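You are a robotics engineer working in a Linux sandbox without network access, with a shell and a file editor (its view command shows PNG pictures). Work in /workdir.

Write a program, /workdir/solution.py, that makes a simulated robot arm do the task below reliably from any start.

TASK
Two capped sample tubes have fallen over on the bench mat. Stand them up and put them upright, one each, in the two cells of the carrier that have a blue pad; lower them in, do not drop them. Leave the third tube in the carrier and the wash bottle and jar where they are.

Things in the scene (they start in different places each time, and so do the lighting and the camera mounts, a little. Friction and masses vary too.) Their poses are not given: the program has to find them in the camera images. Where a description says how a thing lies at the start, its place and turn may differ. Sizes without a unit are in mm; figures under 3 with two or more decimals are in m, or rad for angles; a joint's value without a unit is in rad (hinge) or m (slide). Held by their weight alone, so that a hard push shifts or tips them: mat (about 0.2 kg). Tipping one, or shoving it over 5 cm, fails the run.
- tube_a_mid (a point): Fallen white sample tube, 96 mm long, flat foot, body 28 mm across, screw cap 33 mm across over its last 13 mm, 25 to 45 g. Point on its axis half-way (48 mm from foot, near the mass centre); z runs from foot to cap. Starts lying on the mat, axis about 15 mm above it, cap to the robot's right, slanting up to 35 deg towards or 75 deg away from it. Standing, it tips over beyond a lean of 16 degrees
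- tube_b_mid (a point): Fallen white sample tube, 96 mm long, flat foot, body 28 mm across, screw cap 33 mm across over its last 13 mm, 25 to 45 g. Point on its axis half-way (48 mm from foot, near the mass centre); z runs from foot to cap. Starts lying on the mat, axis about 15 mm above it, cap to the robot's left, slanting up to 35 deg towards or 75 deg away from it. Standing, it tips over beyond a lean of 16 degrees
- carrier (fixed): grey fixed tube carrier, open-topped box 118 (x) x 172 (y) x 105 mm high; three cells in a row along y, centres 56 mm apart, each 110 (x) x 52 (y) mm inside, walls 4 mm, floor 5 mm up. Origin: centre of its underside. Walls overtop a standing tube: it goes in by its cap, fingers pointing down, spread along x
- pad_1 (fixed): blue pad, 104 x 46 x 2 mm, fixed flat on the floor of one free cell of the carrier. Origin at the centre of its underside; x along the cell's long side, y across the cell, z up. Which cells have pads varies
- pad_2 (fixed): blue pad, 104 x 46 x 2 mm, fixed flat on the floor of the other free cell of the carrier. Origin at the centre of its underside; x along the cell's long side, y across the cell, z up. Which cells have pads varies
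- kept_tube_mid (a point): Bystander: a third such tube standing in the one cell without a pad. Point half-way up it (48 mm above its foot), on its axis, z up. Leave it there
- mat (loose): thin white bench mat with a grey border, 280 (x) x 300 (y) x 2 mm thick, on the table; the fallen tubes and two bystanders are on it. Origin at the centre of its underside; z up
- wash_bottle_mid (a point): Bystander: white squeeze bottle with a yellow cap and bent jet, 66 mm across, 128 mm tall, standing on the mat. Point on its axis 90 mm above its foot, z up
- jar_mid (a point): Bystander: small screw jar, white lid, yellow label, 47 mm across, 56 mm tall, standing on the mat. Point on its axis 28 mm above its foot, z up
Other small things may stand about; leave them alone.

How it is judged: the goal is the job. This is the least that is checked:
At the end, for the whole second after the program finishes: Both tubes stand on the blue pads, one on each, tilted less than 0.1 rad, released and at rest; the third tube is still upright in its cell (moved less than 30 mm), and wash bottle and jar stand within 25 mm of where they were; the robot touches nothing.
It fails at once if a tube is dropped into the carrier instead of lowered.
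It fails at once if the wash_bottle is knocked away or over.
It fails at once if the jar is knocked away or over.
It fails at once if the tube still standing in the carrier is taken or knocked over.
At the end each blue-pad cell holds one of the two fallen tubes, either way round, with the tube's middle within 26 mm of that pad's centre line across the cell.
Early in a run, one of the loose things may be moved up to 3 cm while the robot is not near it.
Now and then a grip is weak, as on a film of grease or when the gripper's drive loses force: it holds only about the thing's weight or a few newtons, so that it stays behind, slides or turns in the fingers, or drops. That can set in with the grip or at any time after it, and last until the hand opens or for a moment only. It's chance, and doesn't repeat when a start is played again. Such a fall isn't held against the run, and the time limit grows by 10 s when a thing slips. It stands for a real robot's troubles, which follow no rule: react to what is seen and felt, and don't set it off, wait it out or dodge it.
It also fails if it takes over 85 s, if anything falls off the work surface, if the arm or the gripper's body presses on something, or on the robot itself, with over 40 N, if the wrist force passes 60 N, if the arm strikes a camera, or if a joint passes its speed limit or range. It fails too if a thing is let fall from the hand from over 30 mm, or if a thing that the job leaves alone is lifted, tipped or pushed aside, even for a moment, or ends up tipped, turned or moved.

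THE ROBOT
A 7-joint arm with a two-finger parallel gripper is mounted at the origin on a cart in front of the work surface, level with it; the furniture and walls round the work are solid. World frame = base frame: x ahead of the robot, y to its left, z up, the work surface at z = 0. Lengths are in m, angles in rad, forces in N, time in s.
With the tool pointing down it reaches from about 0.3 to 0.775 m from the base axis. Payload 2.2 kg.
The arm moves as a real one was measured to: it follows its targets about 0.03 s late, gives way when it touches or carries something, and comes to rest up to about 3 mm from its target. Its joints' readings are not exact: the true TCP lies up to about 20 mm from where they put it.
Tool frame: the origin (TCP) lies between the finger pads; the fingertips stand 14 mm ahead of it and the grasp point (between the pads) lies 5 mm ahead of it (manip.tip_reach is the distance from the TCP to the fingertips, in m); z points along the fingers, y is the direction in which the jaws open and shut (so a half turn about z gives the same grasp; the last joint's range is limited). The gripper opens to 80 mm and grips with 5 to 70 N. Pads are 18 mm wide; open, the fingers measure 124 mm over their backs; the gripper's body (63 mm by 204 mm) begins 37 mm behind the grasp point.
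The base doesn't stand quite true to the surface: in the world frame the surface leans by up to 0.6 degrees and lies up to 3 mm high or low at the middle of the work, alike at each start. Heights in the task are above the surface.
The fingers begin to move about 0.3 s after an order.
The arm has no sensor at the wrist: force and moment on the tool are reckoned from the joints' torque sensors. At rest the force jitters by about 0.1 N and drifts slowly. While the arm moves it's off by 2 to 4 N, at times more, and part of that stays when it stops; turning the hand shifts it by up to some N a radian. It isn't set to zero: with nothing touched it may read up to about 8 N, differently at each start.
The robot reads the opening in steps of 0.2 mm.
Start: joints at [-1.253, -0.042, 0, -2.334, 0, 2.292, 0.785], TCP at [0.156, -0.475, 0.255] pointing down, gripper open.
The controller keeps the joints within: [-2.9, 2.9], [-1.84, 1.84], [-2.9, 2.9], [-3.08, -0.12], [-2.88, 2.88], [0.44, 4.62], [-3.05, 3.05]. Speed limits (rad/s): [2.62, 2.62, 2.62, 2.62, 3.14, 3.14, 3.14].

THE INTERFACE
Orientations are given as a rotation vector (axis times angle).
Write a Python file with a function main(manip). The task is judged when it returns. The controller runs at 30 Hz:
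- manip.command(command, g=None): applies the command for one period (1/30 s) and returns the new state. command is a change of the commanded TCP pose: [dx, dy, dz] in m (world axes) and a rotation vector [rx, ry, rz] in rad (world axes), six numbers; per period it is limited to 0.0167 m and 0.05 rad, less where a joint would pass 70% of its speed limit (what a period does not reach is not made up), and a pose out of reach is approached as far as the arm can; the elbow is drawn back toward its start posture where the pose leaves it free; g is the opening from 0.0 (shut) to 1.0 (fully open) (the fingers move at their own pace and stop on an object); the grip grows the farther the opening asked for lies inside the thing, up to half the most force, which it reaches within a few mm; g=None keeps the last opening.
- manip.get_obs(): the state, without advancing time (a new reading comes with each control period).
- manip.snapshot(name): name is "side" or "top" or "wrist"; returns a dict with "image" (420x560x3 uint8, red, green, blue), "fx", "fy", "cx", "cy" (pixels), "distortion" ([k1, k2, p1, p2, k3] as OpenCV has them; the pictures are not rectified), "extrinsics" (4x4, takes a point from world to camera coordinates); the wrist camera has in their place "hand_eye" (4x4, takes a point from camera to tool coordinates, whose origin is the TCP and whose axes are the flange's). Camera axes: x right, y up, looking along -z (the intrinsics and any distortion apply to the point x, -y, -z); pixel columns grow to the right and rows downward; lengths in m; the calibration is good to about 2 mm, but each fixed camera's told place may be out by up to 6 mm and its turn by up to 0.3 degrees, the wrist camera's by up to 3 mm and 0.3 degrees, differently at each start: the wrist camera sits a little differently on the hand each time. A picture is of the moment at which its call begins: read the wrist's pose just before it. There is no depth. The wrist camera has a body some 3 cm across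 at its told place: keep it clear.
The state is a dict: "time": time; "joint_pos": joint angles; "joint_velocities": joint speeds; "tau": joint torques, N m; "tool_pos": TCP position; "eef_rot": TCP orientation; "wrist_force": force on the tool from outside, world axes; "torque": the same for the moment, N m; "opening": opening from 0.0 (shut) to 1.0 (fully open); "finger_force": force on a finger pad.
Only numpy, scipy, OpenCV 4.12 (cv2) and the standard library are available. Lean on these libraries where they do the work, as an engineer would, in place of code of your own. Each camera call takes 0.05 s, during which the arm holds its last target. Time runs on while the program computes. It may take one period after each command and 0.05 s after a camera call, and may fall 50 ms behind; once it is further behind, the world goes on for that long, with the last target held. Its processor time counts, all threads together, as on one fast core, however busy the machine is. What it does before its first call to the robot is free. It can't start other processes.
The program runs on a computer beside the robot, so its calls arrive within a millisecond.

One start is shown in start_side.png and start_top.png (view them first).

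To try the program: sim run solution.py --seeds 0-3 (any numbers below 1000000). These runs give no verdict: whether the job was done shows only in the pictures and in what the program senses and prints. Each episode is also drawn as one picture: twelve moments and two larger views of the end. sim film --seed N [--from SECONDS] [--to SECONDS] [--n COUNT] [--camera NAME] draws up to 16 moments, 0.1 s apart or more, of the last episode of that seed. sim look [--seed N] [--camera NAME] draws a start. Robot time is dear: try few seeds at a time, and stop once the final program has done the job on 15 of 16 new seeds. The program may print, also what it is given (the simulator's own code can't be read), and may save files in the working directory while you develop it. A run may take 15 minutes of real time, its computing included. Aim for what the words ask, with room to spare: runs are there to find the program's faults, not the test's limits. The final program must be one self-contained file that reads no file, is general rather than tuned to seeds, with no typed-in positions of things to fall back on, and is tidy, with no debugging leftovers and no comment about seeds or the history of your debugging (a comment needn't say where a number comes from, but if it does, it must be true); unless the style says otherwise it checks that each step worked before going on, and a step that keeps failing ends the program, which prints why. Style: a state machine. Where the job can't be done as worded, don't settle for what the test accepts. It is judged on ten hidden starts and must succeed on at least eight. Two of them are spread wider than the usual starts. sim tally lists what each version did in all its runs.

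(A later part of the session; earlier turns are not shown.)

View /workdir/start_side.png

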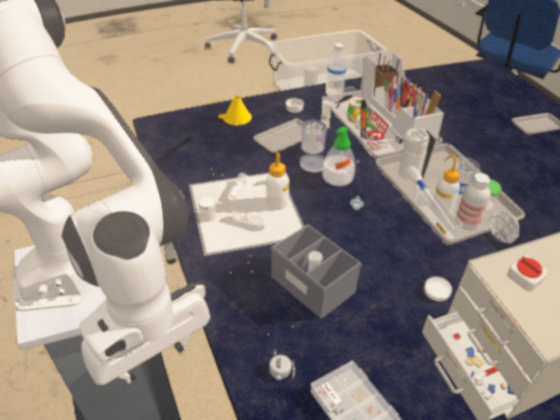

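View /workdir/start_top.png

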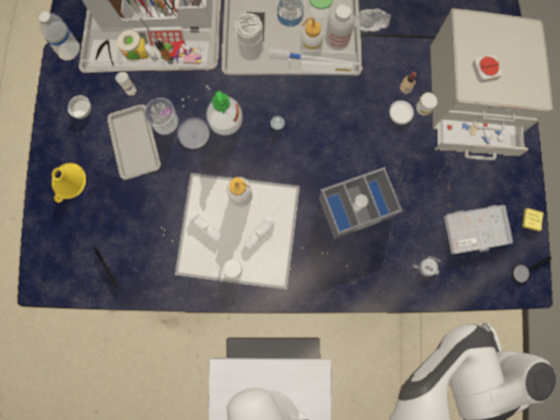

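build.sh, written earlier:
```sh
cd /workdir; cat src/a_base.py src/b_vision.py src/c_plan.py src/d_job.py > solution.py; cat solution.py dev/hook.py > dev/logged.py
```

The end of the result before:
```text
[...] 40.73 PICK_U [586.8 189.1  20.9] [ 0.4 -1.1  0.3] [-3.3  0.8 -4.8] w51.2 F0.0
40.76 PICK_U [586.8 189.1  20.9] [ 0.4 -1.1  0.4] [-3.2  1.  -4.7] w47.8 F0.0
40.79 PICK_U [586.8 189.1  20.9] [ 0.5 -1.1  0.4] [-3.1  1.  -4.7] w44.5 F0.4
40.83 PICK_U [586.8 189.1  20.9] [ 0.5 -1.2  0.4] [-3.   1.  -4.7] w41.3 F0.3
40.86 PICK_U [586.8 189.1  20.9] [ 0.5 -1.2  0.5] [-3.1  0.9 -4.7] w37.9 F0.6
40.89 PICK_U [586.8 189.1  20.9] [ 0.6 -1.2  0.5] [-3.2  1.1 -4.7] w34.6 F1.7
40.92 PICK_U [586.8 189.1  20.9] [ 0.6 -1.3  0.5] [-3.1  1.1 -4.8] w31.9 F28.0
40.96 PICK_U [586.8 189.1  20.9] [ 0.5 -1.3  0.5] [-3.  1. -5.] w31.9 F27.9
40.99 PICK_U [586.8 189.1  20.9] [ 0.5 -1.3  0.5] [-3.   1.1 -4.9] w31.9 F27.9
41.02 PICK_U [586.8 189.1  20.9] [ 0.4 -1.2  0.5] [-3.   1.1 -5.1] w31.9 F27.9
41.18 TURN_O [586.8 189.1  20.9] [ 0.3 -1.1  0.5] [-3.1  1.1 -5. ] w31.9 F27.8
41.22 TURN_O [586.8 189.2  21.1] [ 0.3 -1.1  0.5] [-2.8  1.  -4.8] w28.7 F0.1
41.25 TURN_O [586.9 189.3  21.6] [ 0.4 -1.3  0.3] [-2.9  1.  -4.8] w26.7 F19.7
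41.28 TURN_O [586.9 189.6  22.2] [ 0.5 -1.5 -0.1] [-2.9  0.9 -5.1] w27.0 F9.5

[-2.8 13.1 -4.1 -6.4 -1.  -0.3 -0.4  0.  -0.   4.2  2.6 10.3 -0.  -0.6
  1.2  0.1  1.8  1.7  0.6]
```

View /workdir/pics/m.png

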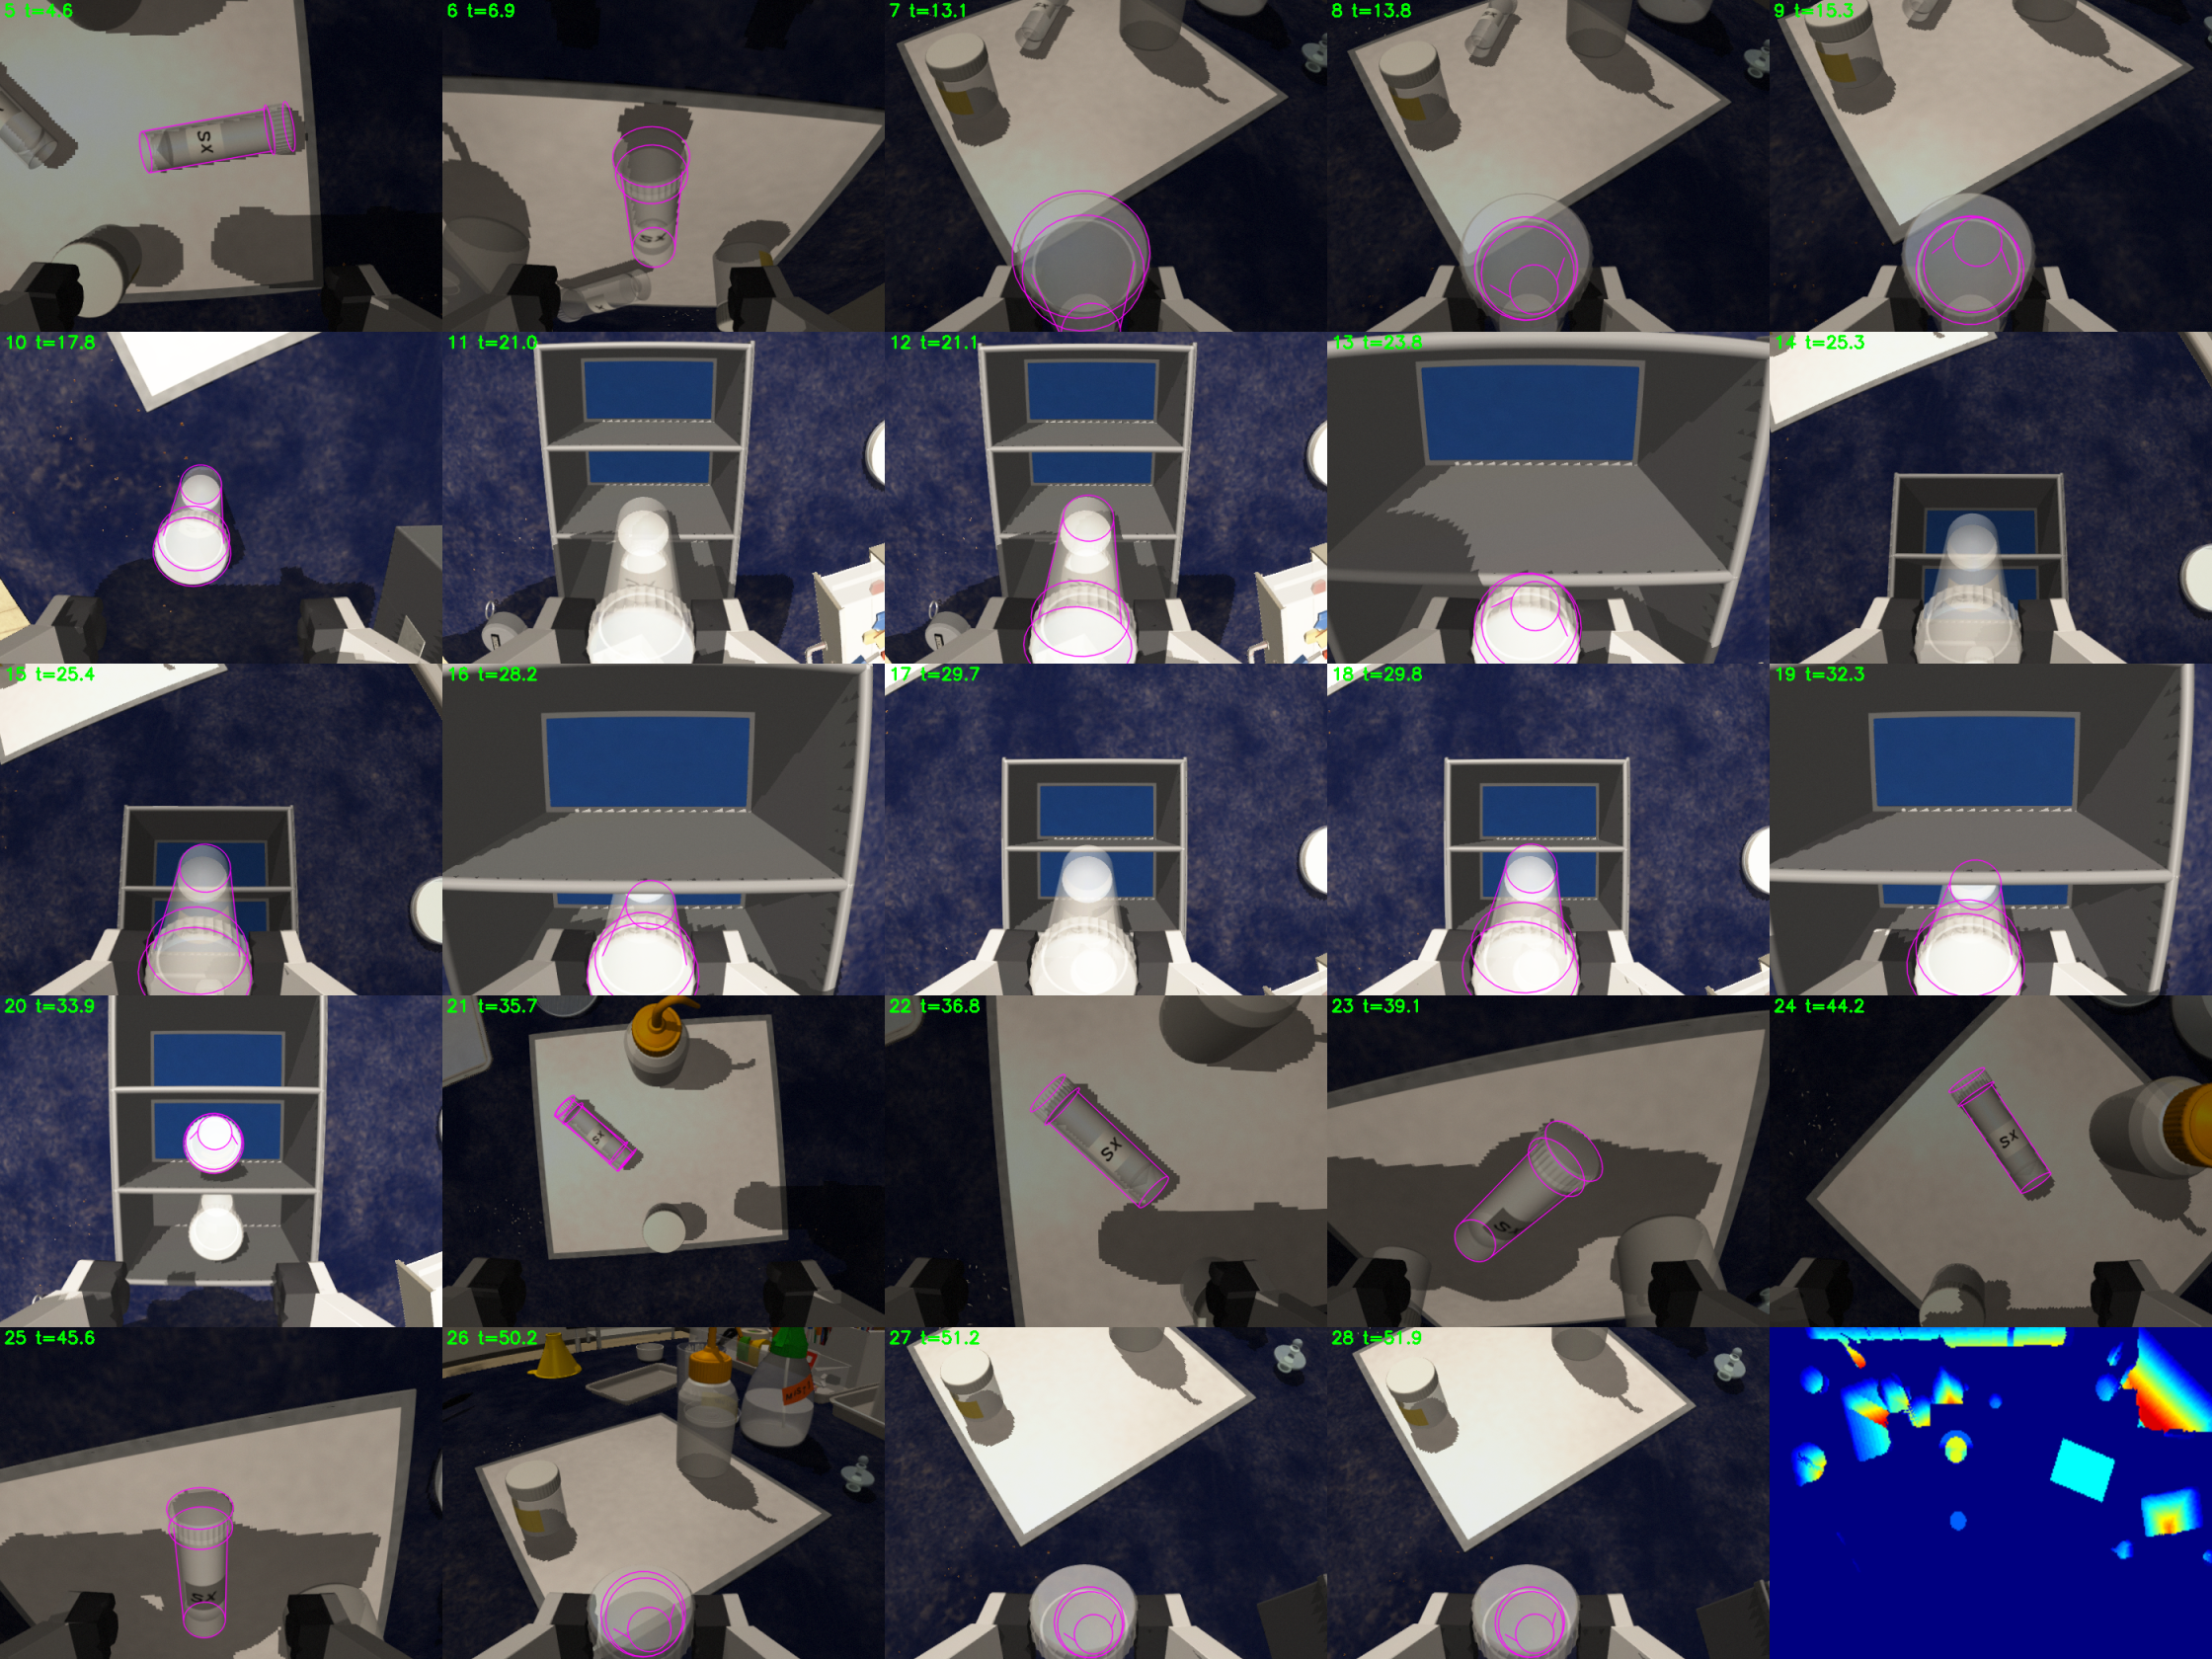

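```bash
cd /workdir; python3 - <<'E'
import sys;sys.path.insert(0,'dev');from ed import F
f=F('b_vision.py')
f.cut("def fit_held_tube","def find_lying_tubes",'''def fit_held_tube(view, pitches, alongs, asides):
    """The best-fitting tube in the fingers, in the tool frame.

    It is searched within ranges (low, high) of its upright pitch, of the grasp point's place
    along it, and of the distance by which its axis misses that point.
    """
    def tubes(rows):
        pitch, along, aside, y = rows.T
        axes = np.c_[-np.sin(pitch), 0 * y, -np.cos(pitch)]
        gripped = np.c_[aside * np.cos(pitch), y, GRASP_AHEAD - aside * np.sin(pitch)]
        return gripped - along[:, None] * axes, axes

    def score(field, rows):
        mids, axes = tubes(rows.clip(low, high))
        frames = np.stack([np.cross(axes, (0, 1, 0)), np.tile((0, 1, 0), (len(axes), 1)), axes], 1)
        rims = (mids + 0.0475 * axes)[:, None] + 0.0155 * RING @ frames
        rim = view.edge_match(field, rims, np.cross(UP, RING) @ frames).mean(1)
        return 0.75 * tube_score(view, field, mids, axes) + 0.25 * rim

    low, high = np.array([pitches, alongs, asides, (-0.003, 0.003)]).T
    counts = np.ceil((high - low) / (0.09, 0.004, 0.004, 0.004)).astype(int)
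    starts = low + (high - low) * lattice(*[(np.arange(n) + 0.5) / n for n in counts])
    row, quality = climb(view, score, starts, (0.06, 0.003, 0.003, 0.002), (4, 3, 2, 1.5, 1.0))
    mids, axes = tubes(row.clip(low, high)[None])
    return Tube(mids[0], axes[0], quality)


def find_slip(view, held, opening):
    """The tube's new pose in the tool frame if it has clearly turned or slid, else None."""
    offset, both = GRASP_AHEAD * UP - held.mid, np.array([-1, 1])
    along, aside = offset @ held.axis, offset @ np.cross((0, 1, 0), held.axis)
    kept = fit_held_tube(view, held.upright_pitch + 0.07 * both, along + 0.005 * both,
                         aside + 0.005 * both)
    if kept.quality > CLEAR_FIT:
        return None
    on_cap = opening > 2 * BODY_RADIUS + 0.001
    free = fit_held_tube(view, (-1.7, 1.7), (0.032, 0.052) if on_cap else (-0.004, 0.028), 0.006 * both)
    return free if free.quality > max(kept.quality + 0.08, FAINT_FIT) else None


''').w()
f=F('d_job.py')
f.cut("    def lower_to_goal","    def loose_tubes",'''    def grip_has_moved(self):
        """Compares the tube in the fingers with what is believed of it, and updates the belief."""
        slipped = find_slip(self.arm.look_in_hand(), self.held, self.arm.opening)
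        self.held = slipped or self.held
        return slipped is not None

''')
f.cut("        if not self.lower_to_goal():\n            self.exit = [shifted","        self.arm.release(PICK_OPENING)",'''        self.tube = self.held.seen_from(np.linalg.inv(hand_frame(self.goal)))
        felt = self.arm.touch_down(self.goal)
        if self.upright and self.grip_has_moved():
            seen = self.held.seen_from(np.linalg.inv(self.arm.tool))
            resting = seen.axis[2] > np.cos(0.15) and seen.mid[2] < self.tube.mid[2] + 0.005
        else:
            resting = felt or not self.arm.firm  # a weak grip lets the tube slide unfelt
        if not resting:
            self.exit = [shifted(self.goal, 0.04 * UP)]
            return self.setback("the tube does not rest squarely on the bench", State.TURN_OVER)
''')
f.cut("        if not self.lower_to_goal():","        self.arm.release(RELEASE",'''        if not self.arm.touch_down(self.goal):
            print("         the hand is lower than the pad allows, so the tube has slid up on it")
''')
f.r("if self.grip_has_moved():\n                    return self.setback(\"the tube has moved","if self.upright and self.grip_has_moved():\n                    return self.setback(\"the tube has moved")
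f.r("can_stand = self.planner.can_stand(self.held)","jammed = self.askew and arm.opening > 2 * BODY_RADIUS\n        can_stand = self.planner.can_stand(self.held) and not jammed")
f.r("self.held, self.arm.jaws = grip.held, grip.opening","self.held, self.askew, self.arm.jaws = grip.held, grip.askew, grip.opening")
f.r("        self.upright = True ","        self.askew = False     # whether the jaws met the tube at a slant\n        self.upright = True ")
f.r("        self.held.mid[1] = 0\n","        self.held.mid[1], self.askew = 0, False\n")
f.r('''        return self.obs["finger_force"] > FIRM_GRIP''','''        return max(self.finger_forces) > FIRM_GRIP''')
f.r("        self.jaws, self.holding = MAX_OPENING, False\n","        self.jaws, self.holding = MAX_OPENING, False\n        self.finger_forces = deque([0], maxlen=3)\n").r("        self.target[:3, 3] += change","        self.finger_forces.append(self.obs[\"finger_force\"])\n        self.target[:3, 3] += change")
f.r("self.opening / 2 < CAP_RADIUS + 0.001","self.opening / 2 < CAP_RADIUS + 0.004")
f.w()
F('a_base.py').r("import Counter","import Counter, deque").w()
f=F('c_plan.py')
f.cut("        options = [*product((45","        grips, costs",'''        options = [*product((45, 35, 25, 15, 5), [0.040], [0]),  # lean, place along the tube, skew
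                   *product((32, 25, 15, 8), [0.013], [0]),
                   *product((0, -20, -35), (-0.028, 0), [0]),
                   *product((22, 0, -22), (-0.007, 0.007), (20, -20, 34, -34, 48, -48))]
''')
f.r("and the closing jaws swing the tube\n        into line.","and the closing jaws swing the tube\n        most of the way into line.")
f.r("Grip(hand, held, PICK_OPENING + 0.024 * abs(skew) / 36)","Grip(hand, held, skew != 0, min(PICK_OPENING + 0.0006 * abs(skew), MAX_OPENING))")
f.r("0.035 * (45 - lean) + 0.06 * abs(skew) + 8 * (not self.can_stand(held))","0.035 * (45 - max(lean, 0)) + 2 * (lean < 10) + 0.02 * abs(skew)\n                             + 7 * (skew != 0 or not self.can_stand(held))")
f.r("    opening: float","    askew: bool\n    opening: float").w()
for n in('dev/synth.py','dev/hook.py'):
    s=open(n).read().replace("*1500","/.0006").replace("fit_held_tube=lambda v,g,*a:Tube(g.mid,g.axis,.4)","find_slip=lambda *a:None")
    s=s.replace("print('           held q %.2f dpitch %.1f'%(r.quality,np.degrees(r.upright_pitch-a[0].upright_pitch)),((r.mid-a[0].mid)*1e3)","h=JOB[0].held; REC.setdefault('held',{})[len(REC['shots'])-1]=(h.mid,h.axis); print('           held q %.2f dpitch %.1f'%(r.quality,np.degrees(r.upright_pitch-h.upright_pitch)),((r.mid-h.mid)*1e3)")
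    open(n,'w').write(s)
E
sh dev/build.sh; cat > dev/t9.py <<'E'
import pickle,time
for f in('solution.py','dev/draw.py'): exec(open(f).read())
R=pickle.load(open('data/held1.pkl','rb'))
fh=fit_held_tube
def fit_held_tube(*a):
    r=fh(*a);print('q%.2f p%.0f a%.0f'%(r.quality,np.degrees(r.upright_pitch),1e3*(.005*UP-r.mid)@r.axis),end=' ');return r
def H(p,al,asd):
    p=np.radians(p);ax=np.array([-np.sin(p),0,-np.cos(p)]);return Tube(.005*UP-al*ax+asd*np.array([np.cos(p),0,-np.sin(p)]),ax)
for i,p,al,asd in[(7,-56,.013,.003),(8,-56,.013,.003),(9,-56,.013,.003),(12,0,.041,0),(15,0,.041,0),(18,0,.041,0),(26,-73,.04,.003),(27,-73,.04,.003)]:
    n,o,s=R['shots'][i]
    for d in(0,15,-15,35):
        t=time.time();print(i,d,end=': ');r=find_slip(View(s,s['hand_eye']),H(p+d,al,asd),o['opening']*.08);print('SLIP' if r else '-','%.2fs'%(time.time()-t),end=' | ')
    print()
E
python3 dev/t9.py; timeout 400 python3 dev/synth.py 0 140 | grep -v ' 5 .*ok$'
```

```text
7 0: q0.35 p-57 a18 - 0.03s | 7 15: q0.23 p-44 a18 q0.35 p-57 a19 SLIP 0.10s | 7 -15: q0.24 p-67 a18 q0.35 p-57 a19 SLIP 0.08s | 7 35: q0.15 p-25 a18 q0.35 p-57 a19 SLIP 0.08s | 
8 0: q0.31 p-56 a18 - 0.03s | 8 15: q0.21 p-44 a18 q0.35 p-57 a19 SLIP 0.08s | 8 -15: q0.25 p-67 a18 q0.35 p-57 a19 SLIP 0.08s | 8 35: q0.11 p-25 a15 q0.35 p-57 a19 SLIP 0.08s | 
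9 0: q0.33 p-58 a18 - 0.04s | 9 15: q0.22 p-44 a18 q0.36 p-57 a19 SLIP 0.09s | 9 -15: q0.26 p-67 a17 q0.36 p-57 a19 SLIP 0.08s | 9 35: q0.13 p-24 a18 q0.36 p-57 a19 SLIP 0.08s | 
12 0: q0.31 p0 a43 - 0.03s | 12 15: q0.25 p11 a46 q0.35 p-15 a44 SLIP 0.06s | 12 -15: q0.35 p-15 a44 - 0.03s | 12 35: q0.13 p32 a40 q0.35 p-15 a44 SLIP 0.06s | 
15 0: q0.31 p-4 a45 - 0.03s | 15 15: q0.16 p11 a43 q0.33 p-6 a45 SLIP 0.06s | 15 -15: q0.33 p-12 a46 - 0.03s | 15 35: q0.13 p34 a42 q0.33 p-6 a45 SLIP 0.06s | 
18 0: q0.31 p-4 a44 - 0.03s | 18 15: q0.17 p13 a46 q0.36 p-8 a45 SLIP 0.06s | 18 -15: q0.33 p-11 a43 - 0.03s | 18 35: q0.10 p39 a37 q0.36 p-8 a45 SLIP 0.06s | 
26 0: q0.23 p-76 a41 q0.23 p-75 a42 - 0.06s | 26 15: q0.19 p-62 a45 q0.23 p-75 a42 - 0.06s | 26 -15: q0.18 p-84 a39 q0.23 p-75 a42 - 0.06s | 26 35: q0.15 p-42 a42 q0.23 p-75 a42 SLIP 0.06s | 
27 0: q0.32 p-72 a41 - 0.03s | 27 15: q0.26 p-62 a45 q0.33 p-72 a40 - 0.06s | 27 -15: q0.24 p-84 a38 q0.33 p-72 a40 SLIP 0.07s | 27 35: q0.21 p-34 a45 q0.33 p-72 a40 SLIP 0.07s | 
3 63.7 6 (22 7 sk40 gap24) (15 13 sk0 gap71) (-22 -7 sk20 gap33) (15 13 sk0 gap78) ok
14 37.7 3 (35 40 sk0 gap59) (-45 40 sk0 gap20) Stopped: there is no free place to set the tube down.
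35 62.1 6 (-22 7 sk40 gap35) (-32 13 sk0 gap54) (22 7 sk40 gap40) (32 13 sk0 gap55) ok
38 15.0 1 (-45 40 sk0 gap24) Stopped: there is no free place to set the tube down.
41 62.9 6 (22 7 sk40 gap21) (32 13 sk0 gap92) (22 7 sk40 gap43) (32 13 sk0 gap48) ok
42 70.8 7 (0 -7 sk34 gap25) (15 13 sk0 gap22) (22 7 sk40 gap32) (22 7 sk34 gap32) (15 40 sk0 gap24) ok
43 66.6 6 (-22 7 sk40 gap8) (15 13 sk0 gap34) (-22 7 sk40 gap38) (-25 40 sk0 gap55) ok
61 36.7 4 (-22 7 sk40 gap28) (8 13 sk0 gap54) (15 13 sk0 gap53) (15 13 sk0 gap53) Stopped: SET_DOWN keeps failing: the tube had to be laid down for a better grip.
66 60.6 6 (22 7 sk34 gap24) (25 13 sk0 gap43) (-22 7 sk20 gap20) (-32 13 sk0 gap63) ok
85 60.5 6 (-22 7 sk40 gap24) (-32 13 sk0 gap39) (-22 -7 sk20 gap34) (25 13 sk0 gap55) ok
115 64.3 6 (-22 7 sk40 gap28) (-32 13 sk0 gap45) (22 7 sk34 gap28) (15 13 sk0 gap47) ok
120 39.4 4 (-0 -7 sk34 gap31) (8 13 sk0 gap45) (15 13 sk0 gap43) (15 13 sk0 gap43) Stopped: SET_DOWN keeps failing: the tube had to be laid down for a better grip.
122 62.7 6 (-22 7 sk40 gap20) (-25 40 sk0 gap38) (-15 13 sk0 gap36) (-32 13 sk0 gap53) ok
ok 101 105 [44.  46.6 56.9 70.8]
```

```bash
cd /workdir; python3 dev/synth.py 120 18 set_down | tail -52 | head -45; python3 dev/synth.py 38 7 route | tail -42 | cut -c1-150
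```

```text
[ 0.38 -0.06  0.17 -0.35 -1.28] [ 0  0  0 -1 -1  0  1] -1.000 0.043 0 95 [ 0.2  -0.19 -0.29 -3.03 -2.83  2.12  3.78] 3.5
[ 0.38 -0.17  0.17  0.   -1.28] [ 0  0  0  0 -1  0  1] -1.000 0.043 0 95 [ 0.45 -0.16 -1.13 -2.9  -3.9   2.19  4.03] 4.4
[ 0.38 -0.19  0.17  0.35 -1.28] [ 0 -1  0  0 -1  0  1] -1.000 0.043 0 95 [ 0.76 -1.19 -1.64 -2.74 -4.89  3.06  4.19] 4.5
[ 0.42 -0.06  0.17  0.7  -1.28] [ 0  0  0  0 -1  0  1] -1.000 0.033 0 95 [ 1.09 -0.84 -1.66 -2.73 -4.81  2.73  4.22] 4.7
[ 0.41 -0.1   0.17  1.05 -1.28] [ 0 -1  0  0 -1  0  1] -1.000 0.032 0 95 [ 1.27 -1.92 -1.57 -2.1  -3.95  4.1   2.8 ] 4.7
[ 0.37 -0.19  0.17  1.4  -1.28] [ 0 -1  0  0  0  0  0] -1.000 0.018 0 95 [ 0.87 -1.86 -1.73 -2.21 -0.62  1.67 -0.71] 4.7
[ 0.42 -0.    0.17 -1.75 -1.28] [0 0 0 0 0 0 1] -1.000 0.009 0 95 [ 0.51  0.36 -0.1  -2.27 -0.9   1.58  3.49] 2.6
[ 0.37 -0.2   0.17 -1.4  -1.28] [0 0 0 0 0 0 1] -1.000 0.043 0 95 [ 0.04  0.07 -0.13 -2.73 -1.71  1.94  3.57] 2.9

[ 0.38 -0.11  0.17  0.   -1.28] [ 0  0  0 -1 -1  0  1] -1.000 0.043 0 66 [ 0.27 -0.19 -0.79 -2.98 -3.68  2.19  3.96] 4.1
[ 0.38 -0.13  0.17  0.35 -1.28] [ 0  0  0  0 -1  0  1] -1.000 0.043 0 66 [ 0.83 -0.73 -1.6  -2.8  -4.4   2.65  3.94] 4.5
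[ 0.39 -0.15  0.17  0.7  -1.28] [ 0 -1  0  0 -1  0  1] -1.000 0.043 0 66 [ 0.99 -1.94 -1.58 -2.33 -4.17  3.9   3.09] 4.6
[ 0.38 -0.13  0.17  1.05 -1.28] [ 0 -1  0  0 -1  0  1] -1.000 0.043 0 66 [ 1.19 -1.92 -1.58 -2.1  -3.91  4.17  2.75] 4.7
[ 0.4  -0.14  0.17  1.4  -1.28] [0 0 0 0 0 1 0] -1.000 0.026 0 66 [-0.54  0.91 -0.25 -1.84 -2.08  4.79  1.04] 3.8
[ 0.39  0.51  0.17  1.75 -1.28] [ 0  1  0  0 -1  0  1] -1.000 0.018 0 66 [-0.31  1.62  1.46 -1.61 -3.63  3.61  2.7 ] 5.1
[ 0.39 -0.09  0.17 -1.75 -1.28] [0 0 0 0 0 0 1] -1.000 0.043 0 66 [ 0.34  0.25 -0.1  -2.45 -1.06  1.68  3.51] 2.6
[ 0.4  -0.06  0.17 -1.4  -1.28] [0 0 0 0 0 0 1] -1.000 0.036 0 66 [ 0.39  0.16 -0.07 -2.6  -1.32  1.79  3.53] 2.5
[ 0.38 -0.18  0.17 -1.05 -1.28] [0 0 0 0 0 0 1] -1.000 0.043 0 66 [ 0.04 -0.03 -0.16 -2.85 -2.12  2.04  3.65] 3.0
[ 0.37 -0.19  0.17 -0.7  -1.28] [ 0  0  0  0 -1  0  1] -1.000 0.043 0 66 [-0.04 -0.12 -0.33 -2.96 -2.76  2.13  3.77] 3.4
[ 0.36 -0.2   0.17 -0.35 -1.28] [ 0  0  0  0 -1  0  1] -1.000 0.043 0 66 [ 0.07 -0.16 -0.74 -2.96 -3.47  2.18  3.92] 3.9
[ 0.35 -0.17  0.17  0.   -1.28] [ 0  0  0 -1 -1  0  1] -1.000 0.043 0 66 [ 1.71  0.11 -2.39 -2.98 -3.9   1.98  4.19] 5.8
[ 0.41 -0.05  0.17  0.35 -1.28] [ 0  0  0  0 -1  0  1] -1.000 0.043 0 66 [ 0.42 -0.1  -0.8  -2.9  -3.95  2.14  4.11] 4.3
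[ 0.37 -0.18  0.17  0.7  -1.28] [ 0 -1  0  0 -1  0  1] -1.000 0.043 0 66 [ 0.92 -1.86 -1.62 -2.27 -4.    3.93  2.9 ] 4.4
[ 0.35 -0.19  0.17  1.05 -1.28] [ 0  0  0 -1  0  1  0] -1.000 0.043 0 66 [-0.59  0.86 -0.42 -2.09 -1.9   4.79  0.91] 5.2
[ 0.45  0.34  0.17  1.4  -1.28] [ 0  0  0  0 -1  0  1] -1.000 0.016 0 66 [-0.11  0.35  0.54 -2.36 -4.37  2.23  4.33] 4.8
[ 0.39 -0.23  0.17 -1.75 -1.28] [0 0 0 0 0 0 1] -1.000 0.030 0 66 [ 0.04  0.23 -0.15 -2.49 -1.37  1.84  3.48] 2.9
[ 0.37 -0.25  0.17 -1.4  -1.28] [0 0 0 0 0 0 1] -1.000 0.043 0 66 [-0.09  0.09 -0.17 -2.7  -1.88  2.01  3.58] 3.0

[0.49 0.39 0.17 0.   0.26] [0 0 0 0 0 0 0] 0.043 0.043 0 94 [ 0.62  0.53  0.02 -1.7   0.16  2.01  1.34] 2.5
[0.49 0.4  0.17 0.35 0.26] [0 0 0 0 0 0 0] 0.043 0.043 0 94 [ 0.63  0.57  0.04 -1.63  0.06  1.95  1.07] 2.8
[0.4  0.58 0.17 0.7  0.26] [0 0 0 0 0 0 0] 0.043 0.043 0 94 [ 0.88  0.83  0.1  -1.19 -0.01  1.76  1.05] 3.1
[ 0.39 -0.28  0.17  1.05  0.26] [0 0 0 0 0 0 0] 0.043 0.043 0 94 [-0.14  0.08 -0.43 -2.44 -0.38  2.49 -0.52] 3.4
[ 0.38 -0.17  0.17  1.4   0.26] [0 0 0 0 0 0 0] 0.043 0.043 0 94 [-0.01 -0.11 -0.36 -2.66 -0.54  2.55 -0.53] 3.6
[0.52 0.42 0.17 1.75 0.26] [0 0 0 0 0 0 0] 0.018 0.018 85 94 [ 0.66  0.6   0.1  -1.6  -0.31  2.03 -0.06] 3.9
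[0.48 0.42 0.17 2.09 0.26] [0 0 0 0 0 0 0] 0.043 0.043 0 94 [ 0.67  0.48  0.11 -1.82 -0.38  2.19 -0.3 ] 4.1
[0.47 0.41 0.17 2.44 0.26] [0 0 0 0 0 0 0] 0.043 0.043 0 94 [ 0.66  0.42  0.12 -1.94 -0.43  2.33 -0.59] 4.4
[ 0.38 -0.24  0.17  2.79  0.26] [ 0  0  0  0  0  0 -1] -1.000 0.042 0 94 [ 0.35 -0.1  -0.96 -2.74 -0.11  2.94 -2.52] 6.2
[ 0.38 -0.25  0.17  3.14  0.26] [ 0  0 -1  0  0  0 -1] -1.000 0.034 0 94 [ 0.75 -0.25 -1.44 -2.68 -0.29  2.83 -2.81] 6.7
[ 0.38 -0.23  0.17 -2.79  0.26] [0 0 0 0 0 0 0] 0.043 0.043 0 94 [-0.13 -0.06 -0.43 -2.66  0.44  2.72  2.62] 3.2
[ 0.39 -0.24  0.17 -2.44  0.26] [0 0 0 0 0 0 0] 0.043 0.043 0 94 [-0.14 -0.02 -0.46 -2.57  0.46  2.58  2.24] 3.0
[ 0.39 -0.25  0.17 -2.09  0.26] [0 0 0 0 0 0 0] 0.037 0.037 83 94 [-0.16  0.04 -0.46 -2.48  0.44  2.44  1.91] 2.9
[ 0.49  0.06  0.17 -1.75  0.26] [0 0 0 0 0 0 0] 0.004 0.004 85 94 [ 0.33  0.08 -0.25 -2.45  0.49  2.53  2.21] 2.2
[ 0.44  0.37  0.17 -1.4   0.26] [0 0 0 0 0 0 0] 0.043 0.043 0 94 [ 0.71  0.25 -0.05 -2.21  0.44  2.54  2.49] 1.5
[ 0.39 -0.11  0.17 -1.05  0.26] [0 0 0 0 0 0 0] 0.041 0.041 85 94 [ 0.09 -0.05 -0.42 -2.55  0.2   2.3   1.36] 2.6
[ 0.51  0.4   0.17 -0.7   0.26] [0 0 0 0 0 0 0] 0.041 0.041 85 94 [ 0.62  0.53 -0.01 -1.73  0.31  2.17  1.9 ] 2.0
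38 15.0 1 (-45 40 sk0 gap24)   0.4 s  READ_CARRIER
[ 0.54 -0.29  0.27 -0.03 -0.3 ] [0 0 0 0 0 0 0] 0.235 0.237 0 24 [-0.8   0.13  0.29 -2.13  0.17  2.52  0.18] 1.0
[ 0.54 -0.29  0.27 -0.03 -0.3 ] [0 0 0 0 0 0 0] 0.235 0.237 0 24 [-0.8   0.13  0.29 -2.13  0.17  2.52  0.18] 1.0
[ 0.54 -0.29  0.27 -0.03 -0.3 ] [0 0 0 0 0 0 0] 0.235 0.237 0 24 [-0.8   0.13  0.29 -2.13  0.17  2.52  0.18] 1.0
[ 0.54 -0.29  0.27 -0.03 -0.3 ] [0 0 0 0 0 0 0] 0.235 0.237 0 24 [-0.8   0.13  0.29 -2.13  0.17  2.52  0.18] 1.0
[ 0.54 -0.29  0.27 -0.03 -0.3 ] [0 0 0 0 0 0 0] 0.235 0.237 0 24 [-0.8   0.13  0.29 -2.13  0.17  2.52  0.18] 1.0
[ 0.54 -0.29  0.27 -0.03 -0.3 ] [0 0 0 0 0 0 0] 0.235 0.237 0 24 [-0.78  0.13  0.28 -2.13  0.17  2.52  0.18] 1.1
[ 0.54 -0.29  0.27 -0.03 -0.3 ] [0 0 0 0 0 0 0] 0.235 0.237 0 24 [-0.76  0.13  0.26 -2.13  0.18  2.52  0.18] 1.3

  2.0 s  SEARCH
[ 0.43  0.05  0.32  0.   -0.3 ] [0 0 0 0 0 0 0] 0.151 0.237 17 20 [-0.36 -0.55  0.48 -2.67  0.34  2.45  0.65] 0.8
[ 0.43  0.05  0.32  0.   -0.3 ] [0 0 0 0 0 0 0] 0.151 0.237 17 20 [-0.36 -0.55  0.48 -2.67  0.34  2.45  0.65] 0.8
[ 0.43  0.05  0.32  0.   -0.3 ] [0 0 0 0 0 0 0] 0.151 0.237 17 20 [-0.36 -0.55  0.48 -2.67  0.34  2.45  0.65] 0.8
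[ 0.43  0.05  0.32  0.   -0.3 ] [0 0 0 0 0 0 0] 0.151 0.237 17 20 [-0.36 -0.55  0.48 -2.67  0.34  2.45  0.65] 0.8
[ 0.43  0.05  0.32  0.   -0.3 ] [0 0 0 0 0 0 0] 0.151 0.237 17 20 [-0.36 -0.55  0.48 -2.67  0.34  2.45  0.65] 0.8
[ 0.43  0.05  0.32  0.   -0.3 ] [0 0 0 0 0 0 0] 0.151 0.237 17 20 [-0.36 -0.55  0.48 -2.67  0.34  2.45  0.65] 0.9
[ 0.43  0.05  0.32  0.   -0.3 ] [0 0 0 0 0 0 0] 0.151 0.237 17 20 [-0.36 -0.55  0.48 -2.67  0.34  2.45  0.65] 1.0

  3.5 s  INSPECT
[ 0.43  0.15  0.15 -0.6  -0.3 ] [0 0 0 0 0 0 0] -1.000 0.150 0 19 [-1.33 -0.12  1.7  -2.65 -0.42  2.81  2.15] 1.0
[ 0.43  0.15  0.15 -0.6  -0.3 ] [0 0 0 0 0 0 0] -1.000 0.150 0 19 [-1.33 -0.12  1.7  -2.65 -0.42  2.81  2.15] 1.0
[ 0.43  0.15  0.15 -0.6  -0.3 ] [0 0 0 0 0 0 0] 0.151 0.154 0 19 [-1.29 -0.14  1.67 -2.66 -0.35  2.82  2.1 ] 1.1
[ 0.43  0.15  0.15 -0.6  -0.3 ] [0 0 0 0 0 0 0] 0.151 0.154 0 19 [-1.27 -0.1   1.64 -2.65 -0.46  2.8   2.18] 1.1
[ 0.43  0.15  0.15 -0.6  -0.3 ] [0 0 0 0 0 0 0] 0.151 0.154 0 19 [-1.17 -0.06  1.52 -2.65 -0.54  2.79  2.24] 1.1
[ 0.43  0.15  0.15 -0.6  -0.3 ] [0 0 0 0 0 0 0] -1.000 0.154 0 19 [-1.08 -0.05  1.43 -2.65 -0.55  2.8   2.25] 1.1
[ 0.43  0.15  0.15 -0.6  -0.3 ] [0 0 0 0 0 0 0] -1.000 0.154 0 19 [-1.   -0.05  1.35 -2.66 -0.54  2.8   2.24] 1.1

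  4.6 s  APPROACH
[ 0.51  0.19  0.07  4.19 -0.79] [0 0 0 0 0 0 0] 0.000 0.000 37 60 [ 0.41  0.77  0.11 -1.61 -0.44  1.64 -2.68] 2.9
[ 0.51  0.19  0.07  4.19 -0.79] [0 0 0 0 0 0 0] 0.008 0.008 38 60 [ 0.4   0.77  0.12 -1.61 -0.45  1.64 -2.68] 3.0
[ 0.51  0.19  0.07  4.19 -0.79] [0 0 0 0 0 0 0] 0.020 0.020 39 60 [ 0.42  0.77  0.1  -1.61 -0.44  1.65 -2.69] 3.1
[ 0.51  0.19  0.07  4.19 -0.79] [0 0 0 0 0 0 0] 0.073 0.073 58 60 [ 0.43  0.77  0.08 -1.61 -0.43  1.65 -2.69] 3.3
[ 0.51  0.19  0.07  4.19 -0.79] [0 0 0 0 0 0 0] 0.073 0.073 59 60 [ 0.44  0.77  0.07 -1.61 -0.42  1.65 -2.7 ] 3.5
[ 0.51  0.19  0.07  4.19 -0.79] [0 0 0 0 0 0 0] 0.073 0.073 59 60 [ 0.45  0.77  0.06 -1.61 -0.41  1.66 -2.7 ] 3.7
[ 0.51  0.19  0.07  4.19 -0.79] [0 0 0 0 0 0 0] 0.073 0.073 59 60 [ 0.46  0.77  0.05 -1.61 -0.41  1.66 -2.7 ] 3.9

  8.5 s  PICK_UP
 15.0 s  TURN_OVER
Stopped: there is no free place to set the tube down.

[0.49 0.04 0.07] [ 0.59 -0.3  -0.03] [0.59 0.04 0.12] [0.38 0.04 0.06] [Tube(mid=array([ 0.49, -0.05,  0.02]), axis=array([ 0.5 , -0.87,  0.03]), qual
```

```bash
cd /workdir; python3 - <<'E'
import sys;sys.path.insert(0,'dev');from ed import F
f=F('c_plan.py')
f.cut("def hand_pose","def hand_holding",'''def hand_pose(position, yaw, pitch):
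    angles = np.broadcast_arrays(yaw, pitch, position[..., 0])[:2]
    return np.concatenate([position, np.stack(angles, -1)], -1)


def wound(yaw, position):
    """The yaw, plus or minus whole turns, that suits the range of the last joint."""
    middle = np.arctan2(position[..., 1], position[..., 0]) + np.pi / 4
    return middle + wrap(yaw - middle)


def arch(start, goal, height):
    """Waypoints up, across and down. Wide turns are made with the fingers pointing nearly down,
    which keeps the wrist away from its singularity."""
    up, over = np.broadcast_arrays(raised_to(start, height), raised_to(goal, height))
    turn = over[..., 3] - up[..., 3]
    wide = np.clip(np.abs(turn) / 0.8 - 1, 0, 1)
    across = [up + share * (over - up) for share in (0.25, 0.75)]
    for hand, lead in zip(across, (-0.1, 0.1)):
        hand[..., 3] += lead * wide * turn
        hand[..., 4] *= 1 - 0.75 * wide
    return [up, *across, over, goal]


''')
f.r("tube.yaw + np.radians(skew)\n            hand = hand_pose(point + GRIP_ABOVE_AXIS * UP, yaw + (side < 0) * np.pi,","tube.yaw + np.radians(skew)\n            hand = hand_pose(point + GRIP_ABOVE_AXIS * UP, wound(yaw + (side < 0) * np.pi, point),")
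f.r("hand_holding(held.mid, spots[which], np.tile(yaws, len(usable)), pitch)","hand_holding(held.mid, spots[which], wound(np.tile(yaws, len(usable)), spots[which]), pitch)")
f.r("legs = [raised_to(starts, heights), raised_to(goals, heights), goals]","legs = arch(starts, goals, heights)")
f.r("[start, raised_to(start, 0.3), raised_to(ready, 0.3), ready, hands[free]]","[start, *arch(start, ready, 0.27), hands[free]]").r("self.gaps(paths, self.body)[paths.arrivals[2]:].min(0))","self.gaps(paths, self.body)[paths.arrivals[-3]:].min(0))")
f.cut("[start, raised_to(start, 0.25), raised_to(grips","        return grips[np.argsort",'''[start, *arch(start, grips, 0.2), *arch(grips, ends, 0.25)])
        gap = self.gaps(paths, self.body)[paths.arrivals[-7]:].min(0)
''')
f.cut("[start, raised_to(start, 0.25), raised_to(goals","            total =",'''[start, *arch(start, goals, 0.25), away, raised_to(away, 0.17)])
            gap = self.gaps(paths, shape)[paths.arrivals[-4]:].min(0)
''').w()
f=F('d_job.py')
f.r("yaws, pitch=-0.3)","yaws, pitches=(-0.3,))").r("for distance, yaw in product(distances, yaws)","for distance, yaw, pitch in product(distances, yaws, pitches)")
f.r("goals = self.viewpoints(self.tube.mid, [distance], self.arm.hand[3] + np.array([-0.6, 0, 0.6]))","yaws = self.arm.hand[3] + np.array([-0.6, 0, 0.6])\n            goals = self.viewpoints(self.tube.mid, [distance], yaws, (-0.15, 0.1))").r("cell_yaws(carrier), -0.2)","cell_yaws(carrier), [-0.2])").r("self.tube.mid) > 0.007","self.tube.mid) > 0.009").w()
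F('a_base.py').r("LYING_HEIGHT = 0.0155","LYING_HEIGHT = 0.015").w()
E
sh dev/build.sh;  timeout 400 python3 dev/synth.py 0 140 | grep -v ' 5 .*ok$'; timeout 900 sim run dev/logged.py --seeds 2,32,9
```

```text
3 62.9 6 (22 7 sk40 gap24) (15 40 sk0 gap45) (-22 -7 sk20 gap33) (15 40 sk0 gap55) ok
35 64.1 6 (22 7 sk40 gap35) (35 40 sk0 gap43) (22 7 sk40 gap40) (32 13 sk0 gap55) ok
41 61.7 6 (22 7 sk40 gap21) (32 13 sk0 gap92) (22 7 sk40 gap43) (32 13 sk0 gap48) ok
42 69.8 7 (0 -7 sk34 gap25) (15 40 sk0 gap23) (22 7 sk40 gap32) (22 7 sk34 gap32) (15 40 sk0 gap24) ok
43 65.9 6 (-22 7 sk40 gap8) (15 13 sk0 gap34) (-22 7 sk40 gap38) (-32 13 sk0 gap45) ok
61 64.2 6 (-22 7 sk40 gap28) (8 13 sk0 gap54) (-22 7 sk34 gap33) (25 13 sk0 gap36) ok
66 60.4 6 (22 7 sk34 gap24) (25 13 sk0 gap43) (-22 7 sk20 gap20) (-32 13 sk0 gap63) ok
85 61.5 6 (0 -7 sk34 gap28) (32 13 sk0 gap55) (-22 -7 sk20 gap34) (32 13 sk0 gap54) ok
115 63.4 6 (-22 7 sk40 gap28) (-32 13 sk0 gap61) (22 7 sk34 gap28) (15 13 sk0 gap47) ok
120 66.5 6 (-0 -7 sk34 gap31) (8 13 sk0 gap45) (15 13 sk0 gap43) (35 40 sk0 gap81) ok
122 63.5 6 (-22 7 sk40 gap20) (-32 13 sk0 gap52) (-15 13 sk0 gap36) (-32 13 sk0 gap53) ok
137 41.9 4 (22 7 sk34 gap24) (25 40 sk0 gap34) (35 40 sk0 gap28) Stopped: GRIP_CAP has no free way to where it must go.
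ok 104 105 [44.03 46.45 60.34 69.8 ]
seed 2: ran (61.03 s, 2.09 s of it while the program computed)
  peaks (forces smoothed over 0.04 s; joint_speed as a share of its limit): {'wrist_N': 7.17, 'joint_speed': 0.63}
  printed:
      0.5 s  READ_CARRIER
      2.0 s  SEARCH
               cands [0.27 0.37 0.33 0.22 0.17 0.14 0.08 0.1 ]
      3.4 s  INSPECT
               cands [0.24 0.43 0.17 0.09]
      4.5 s  APPROACH
               grip lean 32 along 13 skew 0 gap 40 yaw -1.39
               lying q 0.39 [-4.1  0.7  0. ]
      6.8 s  PICK_UP
      8.6 s  TURN_OVER
               held q 0.40 dpitch 3.4 [0.6 2.9 4.9] F 35.0 w 26.2
     12.8 s  SET_DOWN
               touch True cmd dz 0.2 true [-0.3 -0.7  2.9] [ 0.462 -0.114  0.061  0.698 -0.982] [-0.79  0.39  0.32 -2.45  1.72  2.35 -2.04]
               held q 0.43 dpitch 2.6 [0.5 2.8 4.9] F 35.0 w 26.2
     14.7 s  GRIP_CAP
               standing q 0.63 [ 6.7  3.3 -0. ]
     18.2 s  CARRY
               held q 0.31 dpitch 0.3 [-1.9  0.7  2.6] F 35.0 w 30.9
     19.8 s  INSERT
               touch True cmd dz -2.8 true [-0.5 -0.7  0.3] [ 0.609 -0.293  0.096  1.222 -0.   ] [-0.44  0.66 -0.01 -1.7   0.01  2.39 -0.89]
     22.7 s  CHECK_CELLS
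               standing q 0.61 [-3.4 -2.2 -0. ]
     23.8 s  SEARCH
               cands [0.33 0.22 0.17 0.14 0.09 0.11 0.14 0.12]
     25.6 s  INSPECT
               cands [0.33 0.16 0.09 0.09]
     26.7 s  APPROACH
               grip lean 22 along 7 skew 40 gap 37 yaw 1.66
               lying q 0.38 [ 6.1 -0.7  0. ]
     29.2 s  PICK_UP
     31.1 s  TURN_OVER
     32.6 s  SET_DOWN
               touch True cmd dz -2.8 true [-0.2 -1.8  0.5] [0.437 0.315 0.018 1.396 0.384] [ 0.79  0.63 -0.1  -1.99 -0.26  2.32  0.29]
             the tube had to be laid down for a better grip
     34.5 s  INSPECT
               cands [0.55 0.27 0.16 0.15]
     35.7 s  APPROACH
               grip lean 32 along 13 skew 0 gap 76 yaw 1.11
               lying q 0.55 [-1.4 -2.7  0. ]
     36.9 s  PICK_UP
     38.6 s  TURN_OVER
             the grip has gone weak
     39.0 s  RECOVER
     40.0 s  INSPECT
               cands [0.52 0.28 0.16 0.15]
     41.3 s  APPROACH
               grip lean 32 along 13 skew 0 gap 76 yaw 1.11
               lying q 0.55 [-1.7 -2.8  0. ]
     42.4 s  PICK_UP
     44.2 s  TURN_OVER
               held q 0.40 dpitch 1.0 [ 1.6  1.6 -2.5] F 34.9 w 26.5
     47.2 s  SET_DOWN
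               touch True cmd dz -5.2 true [-0.3 -1.6 -2.2] [ 0.463  0.333  0.061  1.396 -0.982] [ 0.24  0.53  0.25 -2.2   1.9   2.46 -1.97]
               held q 0.40 dpitch 1.1 [ 1.8  1.7 -2.6] F 34.9 w 26.5
     49.4 s  GRIP_CAP
               standing q 0.58 [ 1.2 -3.6 -0. ]
     53.2 s  CARRY
               held q 0.36 dpitch 0.3 [ 0.3  1.2 -0.1] F 35.0 w 30.7
     55.5 s  INSERT
               touch True cmd dz -4.6 true [-0.5 -0.4 -2. ] [ 0.629 -0.241  0.095  1.223 -0.002] [-0.29  0.66 -0.08 -1.72  0.08  2.4  -0.85]
     58.5 s  CHECK_CELLS
               standing q 0.56 [-0.3 -0.3 -0. ]
    Done: both tubes stand on the blue pads.
    data/r_a88d248e.pkl
seed 32: ran (57.08 s, 1.65 s of it while the program computed)
  peaks (forces smoothed over 0.04 s; joint_speed as a share of its limit): {'wrist_N': 7.97, 'joint_speed': 0.66}
  printed:
      0.5 s  READ_CARRIER
      2.1 s  SEARCH
               cands [0.33 0.22 0.23 0.31 0.15 0.13 0.1  0.11]
      3.3 s  INSPECT
               cands [0.42 0.22 0.12 0.11]
      4.6 s  APPROACH
               grip lean -45 along 40 skew 0 gap 16 yaw 4.25
               lying q 0.41 [ 0.2 -0.4  0. ]
      8.5 s  PICK_UP
     10.2 s  TURN_OVER
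               held q 0.43 dpitch 2.4 [-0.7  0.1  2.6] F 35.0 w 30.7
     13.8 s  SET_DOWN
               touch True cmd dz -3.4 true [ 0.1 -1.  -0.6] [0.461 0.336 0.088 3.142 0.755] [ 0.99  0.44 -0.35 -2.21 -1.86  2.81  0.13]
               held q 0.41 dpitch 3.6 [-0.4 -0.2  2. ] F 35.0 w 30.7
     15.9 s  GRIP_CAP
               standing q 0.45 [-1.5  1.7 -0. ]
     20.0 s  CARRY
               held q 0.42 dpitch -1.0 [ 0.8 -0.  -0.6] F 35.0 w 30.7
     22.2 s  INSERT
               touch True cmd dz -2.8 true [-0.1 -0.6 -0.7] [ 0.504 -0.185  0.096  1.719 -0.002] [-0.22  0.34 -0.13 -2.27  0.1   2.63 -1.36]
     25.2 s  CHECK_CELLS
               standing q 0.41 [-0.5 -0.9 -0. ]
     26.3 s  SEARCH
               cands [0.14 0.14 0.23 0.3  0.08 0.09 0.17 0.18]
     28.3 s  INSPECT
               cands [0.22 0.43 0.09 0.08]
     29.5 s  APPROACH
               grip lean -22 along 7 skew 40 gap 12 yaw 1.78
               lying q 0.41 [-1.1  0.3  0. ]
     31.9 s  PICK_UP
     33.8 s  TURN_OVER
     36.4 s  SET_DOWN
               touch True cmd dz -2.2 true [-0.3 -1.5  0.9] [ 0.465  0.357  0.018  1.745 -0.384] [ 0.23  0.65  0.4  -2.12  0.44  2.88 -0.86]
             the tube had to be laid down for a better grip
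     38.2 s  INSPECT
               cands [0.32 0.55 0.14 0.1 ]
     39.3 s  APPROACH
               grip lean -45 along 40 skew 0 gap 55 yaw 2.03
               lying q 0.56 [-1.6  0.4  0. ]
     40.6 s  PICK_UP
     42.3 s  TURN_OVER
               held q 0.41 dpitch 4.0 [ 1.9 -0.6  2.6] F 35.0 w 30.7
     44.7 s  SET_DOWN
               touch True cmd dz -1.6 true [ 0.2 -1.6  1.3] [0.463 0.339 0.088 1.745 0.755] [ 1.03  0.68 -0.25 -1.75 -0.47  1.92  0.12]
               held q 0.44 dpitch 2.2 [ 1.3 -0.5  2.8] F 35.0 w 30.7
     46.6 s  GRIP_CAP
               standing q 0.48 [-0.9  0.5 -0. ]
     49.7 s  CARRY
               held q 0.42 dpitch -0.4 [-0.4 -0.5  0.4] F 35.0 w 30.7
     51.6 s  INSERT
               touch True cmd dz -4.0 true [-0.2 -0.6 -0.9] [ 0.486 -0.074  0.096  1.719 -0.003] [-0.03  0.25 -0.12 -2.43  0.08  2.7  -1.15]
     54.5 s  CHECK_CELLS
               standing q 0.63 [-0.1 -1.3 -0. ]
    Done: both tubes stand on the blue pads.
    data/r_20a942ca.pkl
seed 9: ran (81.14 s, 2.36 s of it while the program computed)
  peaks (forces smoothed over 0.04 s; joint_speed as a share of its limit): {'wrist_N': 7.18, 'joint_speed': 0.61}
  printed:
      0.5 s  READ_CARRIER
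      2.3 s  SEARCH
               cands [0.23 0.34 0.29 0.25 0.12 0.15 0.14 0.15]
      3.6 s  INSPECT
               cands [0.16 0.3  0.12 0.08]
      4.8 s  APPROACH
               grip lean 22 along 7 skew 40 gap 16 yaw -1.34
               lying q 0.32 [-1.3  2.4  0. ]
      7.0 s  PICK_UP
      8.9 s  TURN_OVER
     11.3 s  SET_DOWN
               touch True cmd dz -2.8 true [-0.3  0.2 -0.8] [ 0.405 -0.258  0.018 -2.094  0.384] [-0.74  0.47  0.13 -2.34  0.76  2.66  1.54]
             the tube had to be laid down for a better grip
     13.2 s  INSPECT
               cands [0.28 0.43 0.18 0.17]
     14.4 s  APPROACH
               grip lean 15 along 13 skew 0 gap 35 yaw -1.86
               lying q 0.47 [-0.3 -0.3  0. ]
     15.5 s  PICK_UP
     17.2 s  TURN_OVER
               held q 0.37 dpitch -0.6 [-2.   1.1  3.4] F 35.0 w 26.5
     21.5 s  SET_DOWN
               touch True cmd dz -1.6 true [ 0.3 -0.4  0.9] [ 0.405 -0.225  0.061  0.349 -1.279] [-1.13  0.49  0.26 -2.5   1.83  2.02 -2.24]
               held q 0.39 dpitch -1.3 [-1.9  1.2  2.2] F 35.0 w 26.5
     23.5 s  GRIP_CAP
               standing q 0.56 [ 1.4  1.7 -0. ]
     28.1 s  CARRY
               held q 0.40 dpitch -0.9 [-0.1  0.4  1.1] F 35.0 w 30.4
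     29.4 s  INSERT
               touch True cmd dz -3.4 true [-0.2 -1.2  0.5] [ 0.577 -0.182  0.096  1.916  0.   ] [-0.36  0.48  0.06 -2.02 -0.05  2.53 -1.41]
     32.4 s  CHECK_CELLS
               standing q 0.58 [-0.5 -3.1 -0. ]
     33.5 s  SEARCH
               cands [0.3  0.24 0.13 0.15 0.11 0.13 0.14 0.15]
     35.6 s  INSPECT
               cands [0.41 0.23 0.1  0.1 ]
     36.8 s  APPROACH
               grip lean 35 along 40 skew 0 gap 41 yaw 2.08
               lying q 0.36 [-1.6  1.6  0. ]
     39.2 s  PICK_UP
     40.9 s  TURN_OVER
               held q 0.40 dpitch -2.2 [-1.6 -0.1  0.9] F 35.0 w 30.7
     43.8 s  SET_DOWN
               touch True cmd dz -3.4 true [ 0.7  0.1 -0.5] [ 0.435 -0.283  0.088  1.396 -0.93 ] [-0.76  0.62 -0.06 -1.88  0.75  1.76 -1.89]
               held q 0.40 dpitch -1.4 [-1.  -0.   0.9] F 35.0 w 30.7
     45.8 s  GRIP_CAP
               standing q 0.56 [ 2.   0.9 -0. ]
     49.1 s  CARRY
               held q 0.19 dpitch -0.6 [-1.8  0.1  0.4] F 24.5 w 30.9
               held q 0.33 dpitch -17.5 [-15.8  -0.1   1.2] F 24.5 w 30.9
             the tube has turned in the fingers
     50.5 s  TURN_OVER
               held q 0.32 dpitch -2.6 [ 0.9  0.1 -0.5] F 35.0 w 30.7
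     51.9 s  SET_DOWN
               touch True cmd dz -8.2 true [-0.4 -0.6 -4.7] [ 0.436 -0.279  0.092  1.396 -0.304] [-0.69  0.36  0.07 -2.22  0.4   2.44 -1.57]
               held q 0.33 dpitch -2.3 [ 1.3  0.1 -0.9] F 35.0 w 30.7
     54.2 s  GRIP_CAP
               standing q 0.12 [-2. 21. -0.]
             the tube is not standing
     55.6 s  SEARCH
               cands [0.34 0.47 0.16 0.16 0.2  0.21 0.13 0.26]
               standing q 0.29 [-3.3  4.1 -0. ]
     58.0 s  INSPECT
               cands [0.28 0.49 0.15 0.15]
     59.1 s  APPROACH
               grip lean 15 along 13 skew 0 gap 31 yaw -2.36
               lying q 0.45 [-0.9 -1.   0. ]
     61.2 s  PICK_UP
     63.0 s  TURN_OVER
               held q 0.38 dpitch 0.4 [-0.7 -0.1  1.1] F 35.0 w 26.5
     67.7 s  SET_DOWN
               touch True cmd dz -3.4 true [ 0.6 -0.4  0.3] [ 0.405 -0.225  0.061  0.349 -1.279] [-0.98  0.48  0.12 -2.49  1.86  1.95 -2.23]
               held q 0.39 dpitch 0.5 [-0.7 -0.1  1.5] F 35.0 w 26.5
     69.8 s  GRIP_CAP
               standing q 0.57 [ 2.7 -0.2 -0. ]
     74.3 s  CARRY
               held q 0.42 dpitch 0.2 [-0.3  0.1  1.3] F 35.0 w 30.7
     75.7 s  INSERT
               touch True cmd dz -2.8 true [-0.3 -1.3  0.1] [ 0.558 -0.129  0.096  1.913  0.001] [-0.29  0.41  0.07 -2.14 -0.05  2.58 -1.32]
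     78.6 s  CHECK_CELLS
               standing q 0.53 [ 0.  -2.7 -0. ]
    Done: both tubes stand on the blue pads.
    data/r_b69b4a86.pkl
seed 2 drawn, picture: /workdir/pics/film_20_2.png
seed 9 drawn, picture: /workdir/pics/film_20_9.png
seed 32 drawn, picture: /workdir/pics/film_20_32.png
3 run
```

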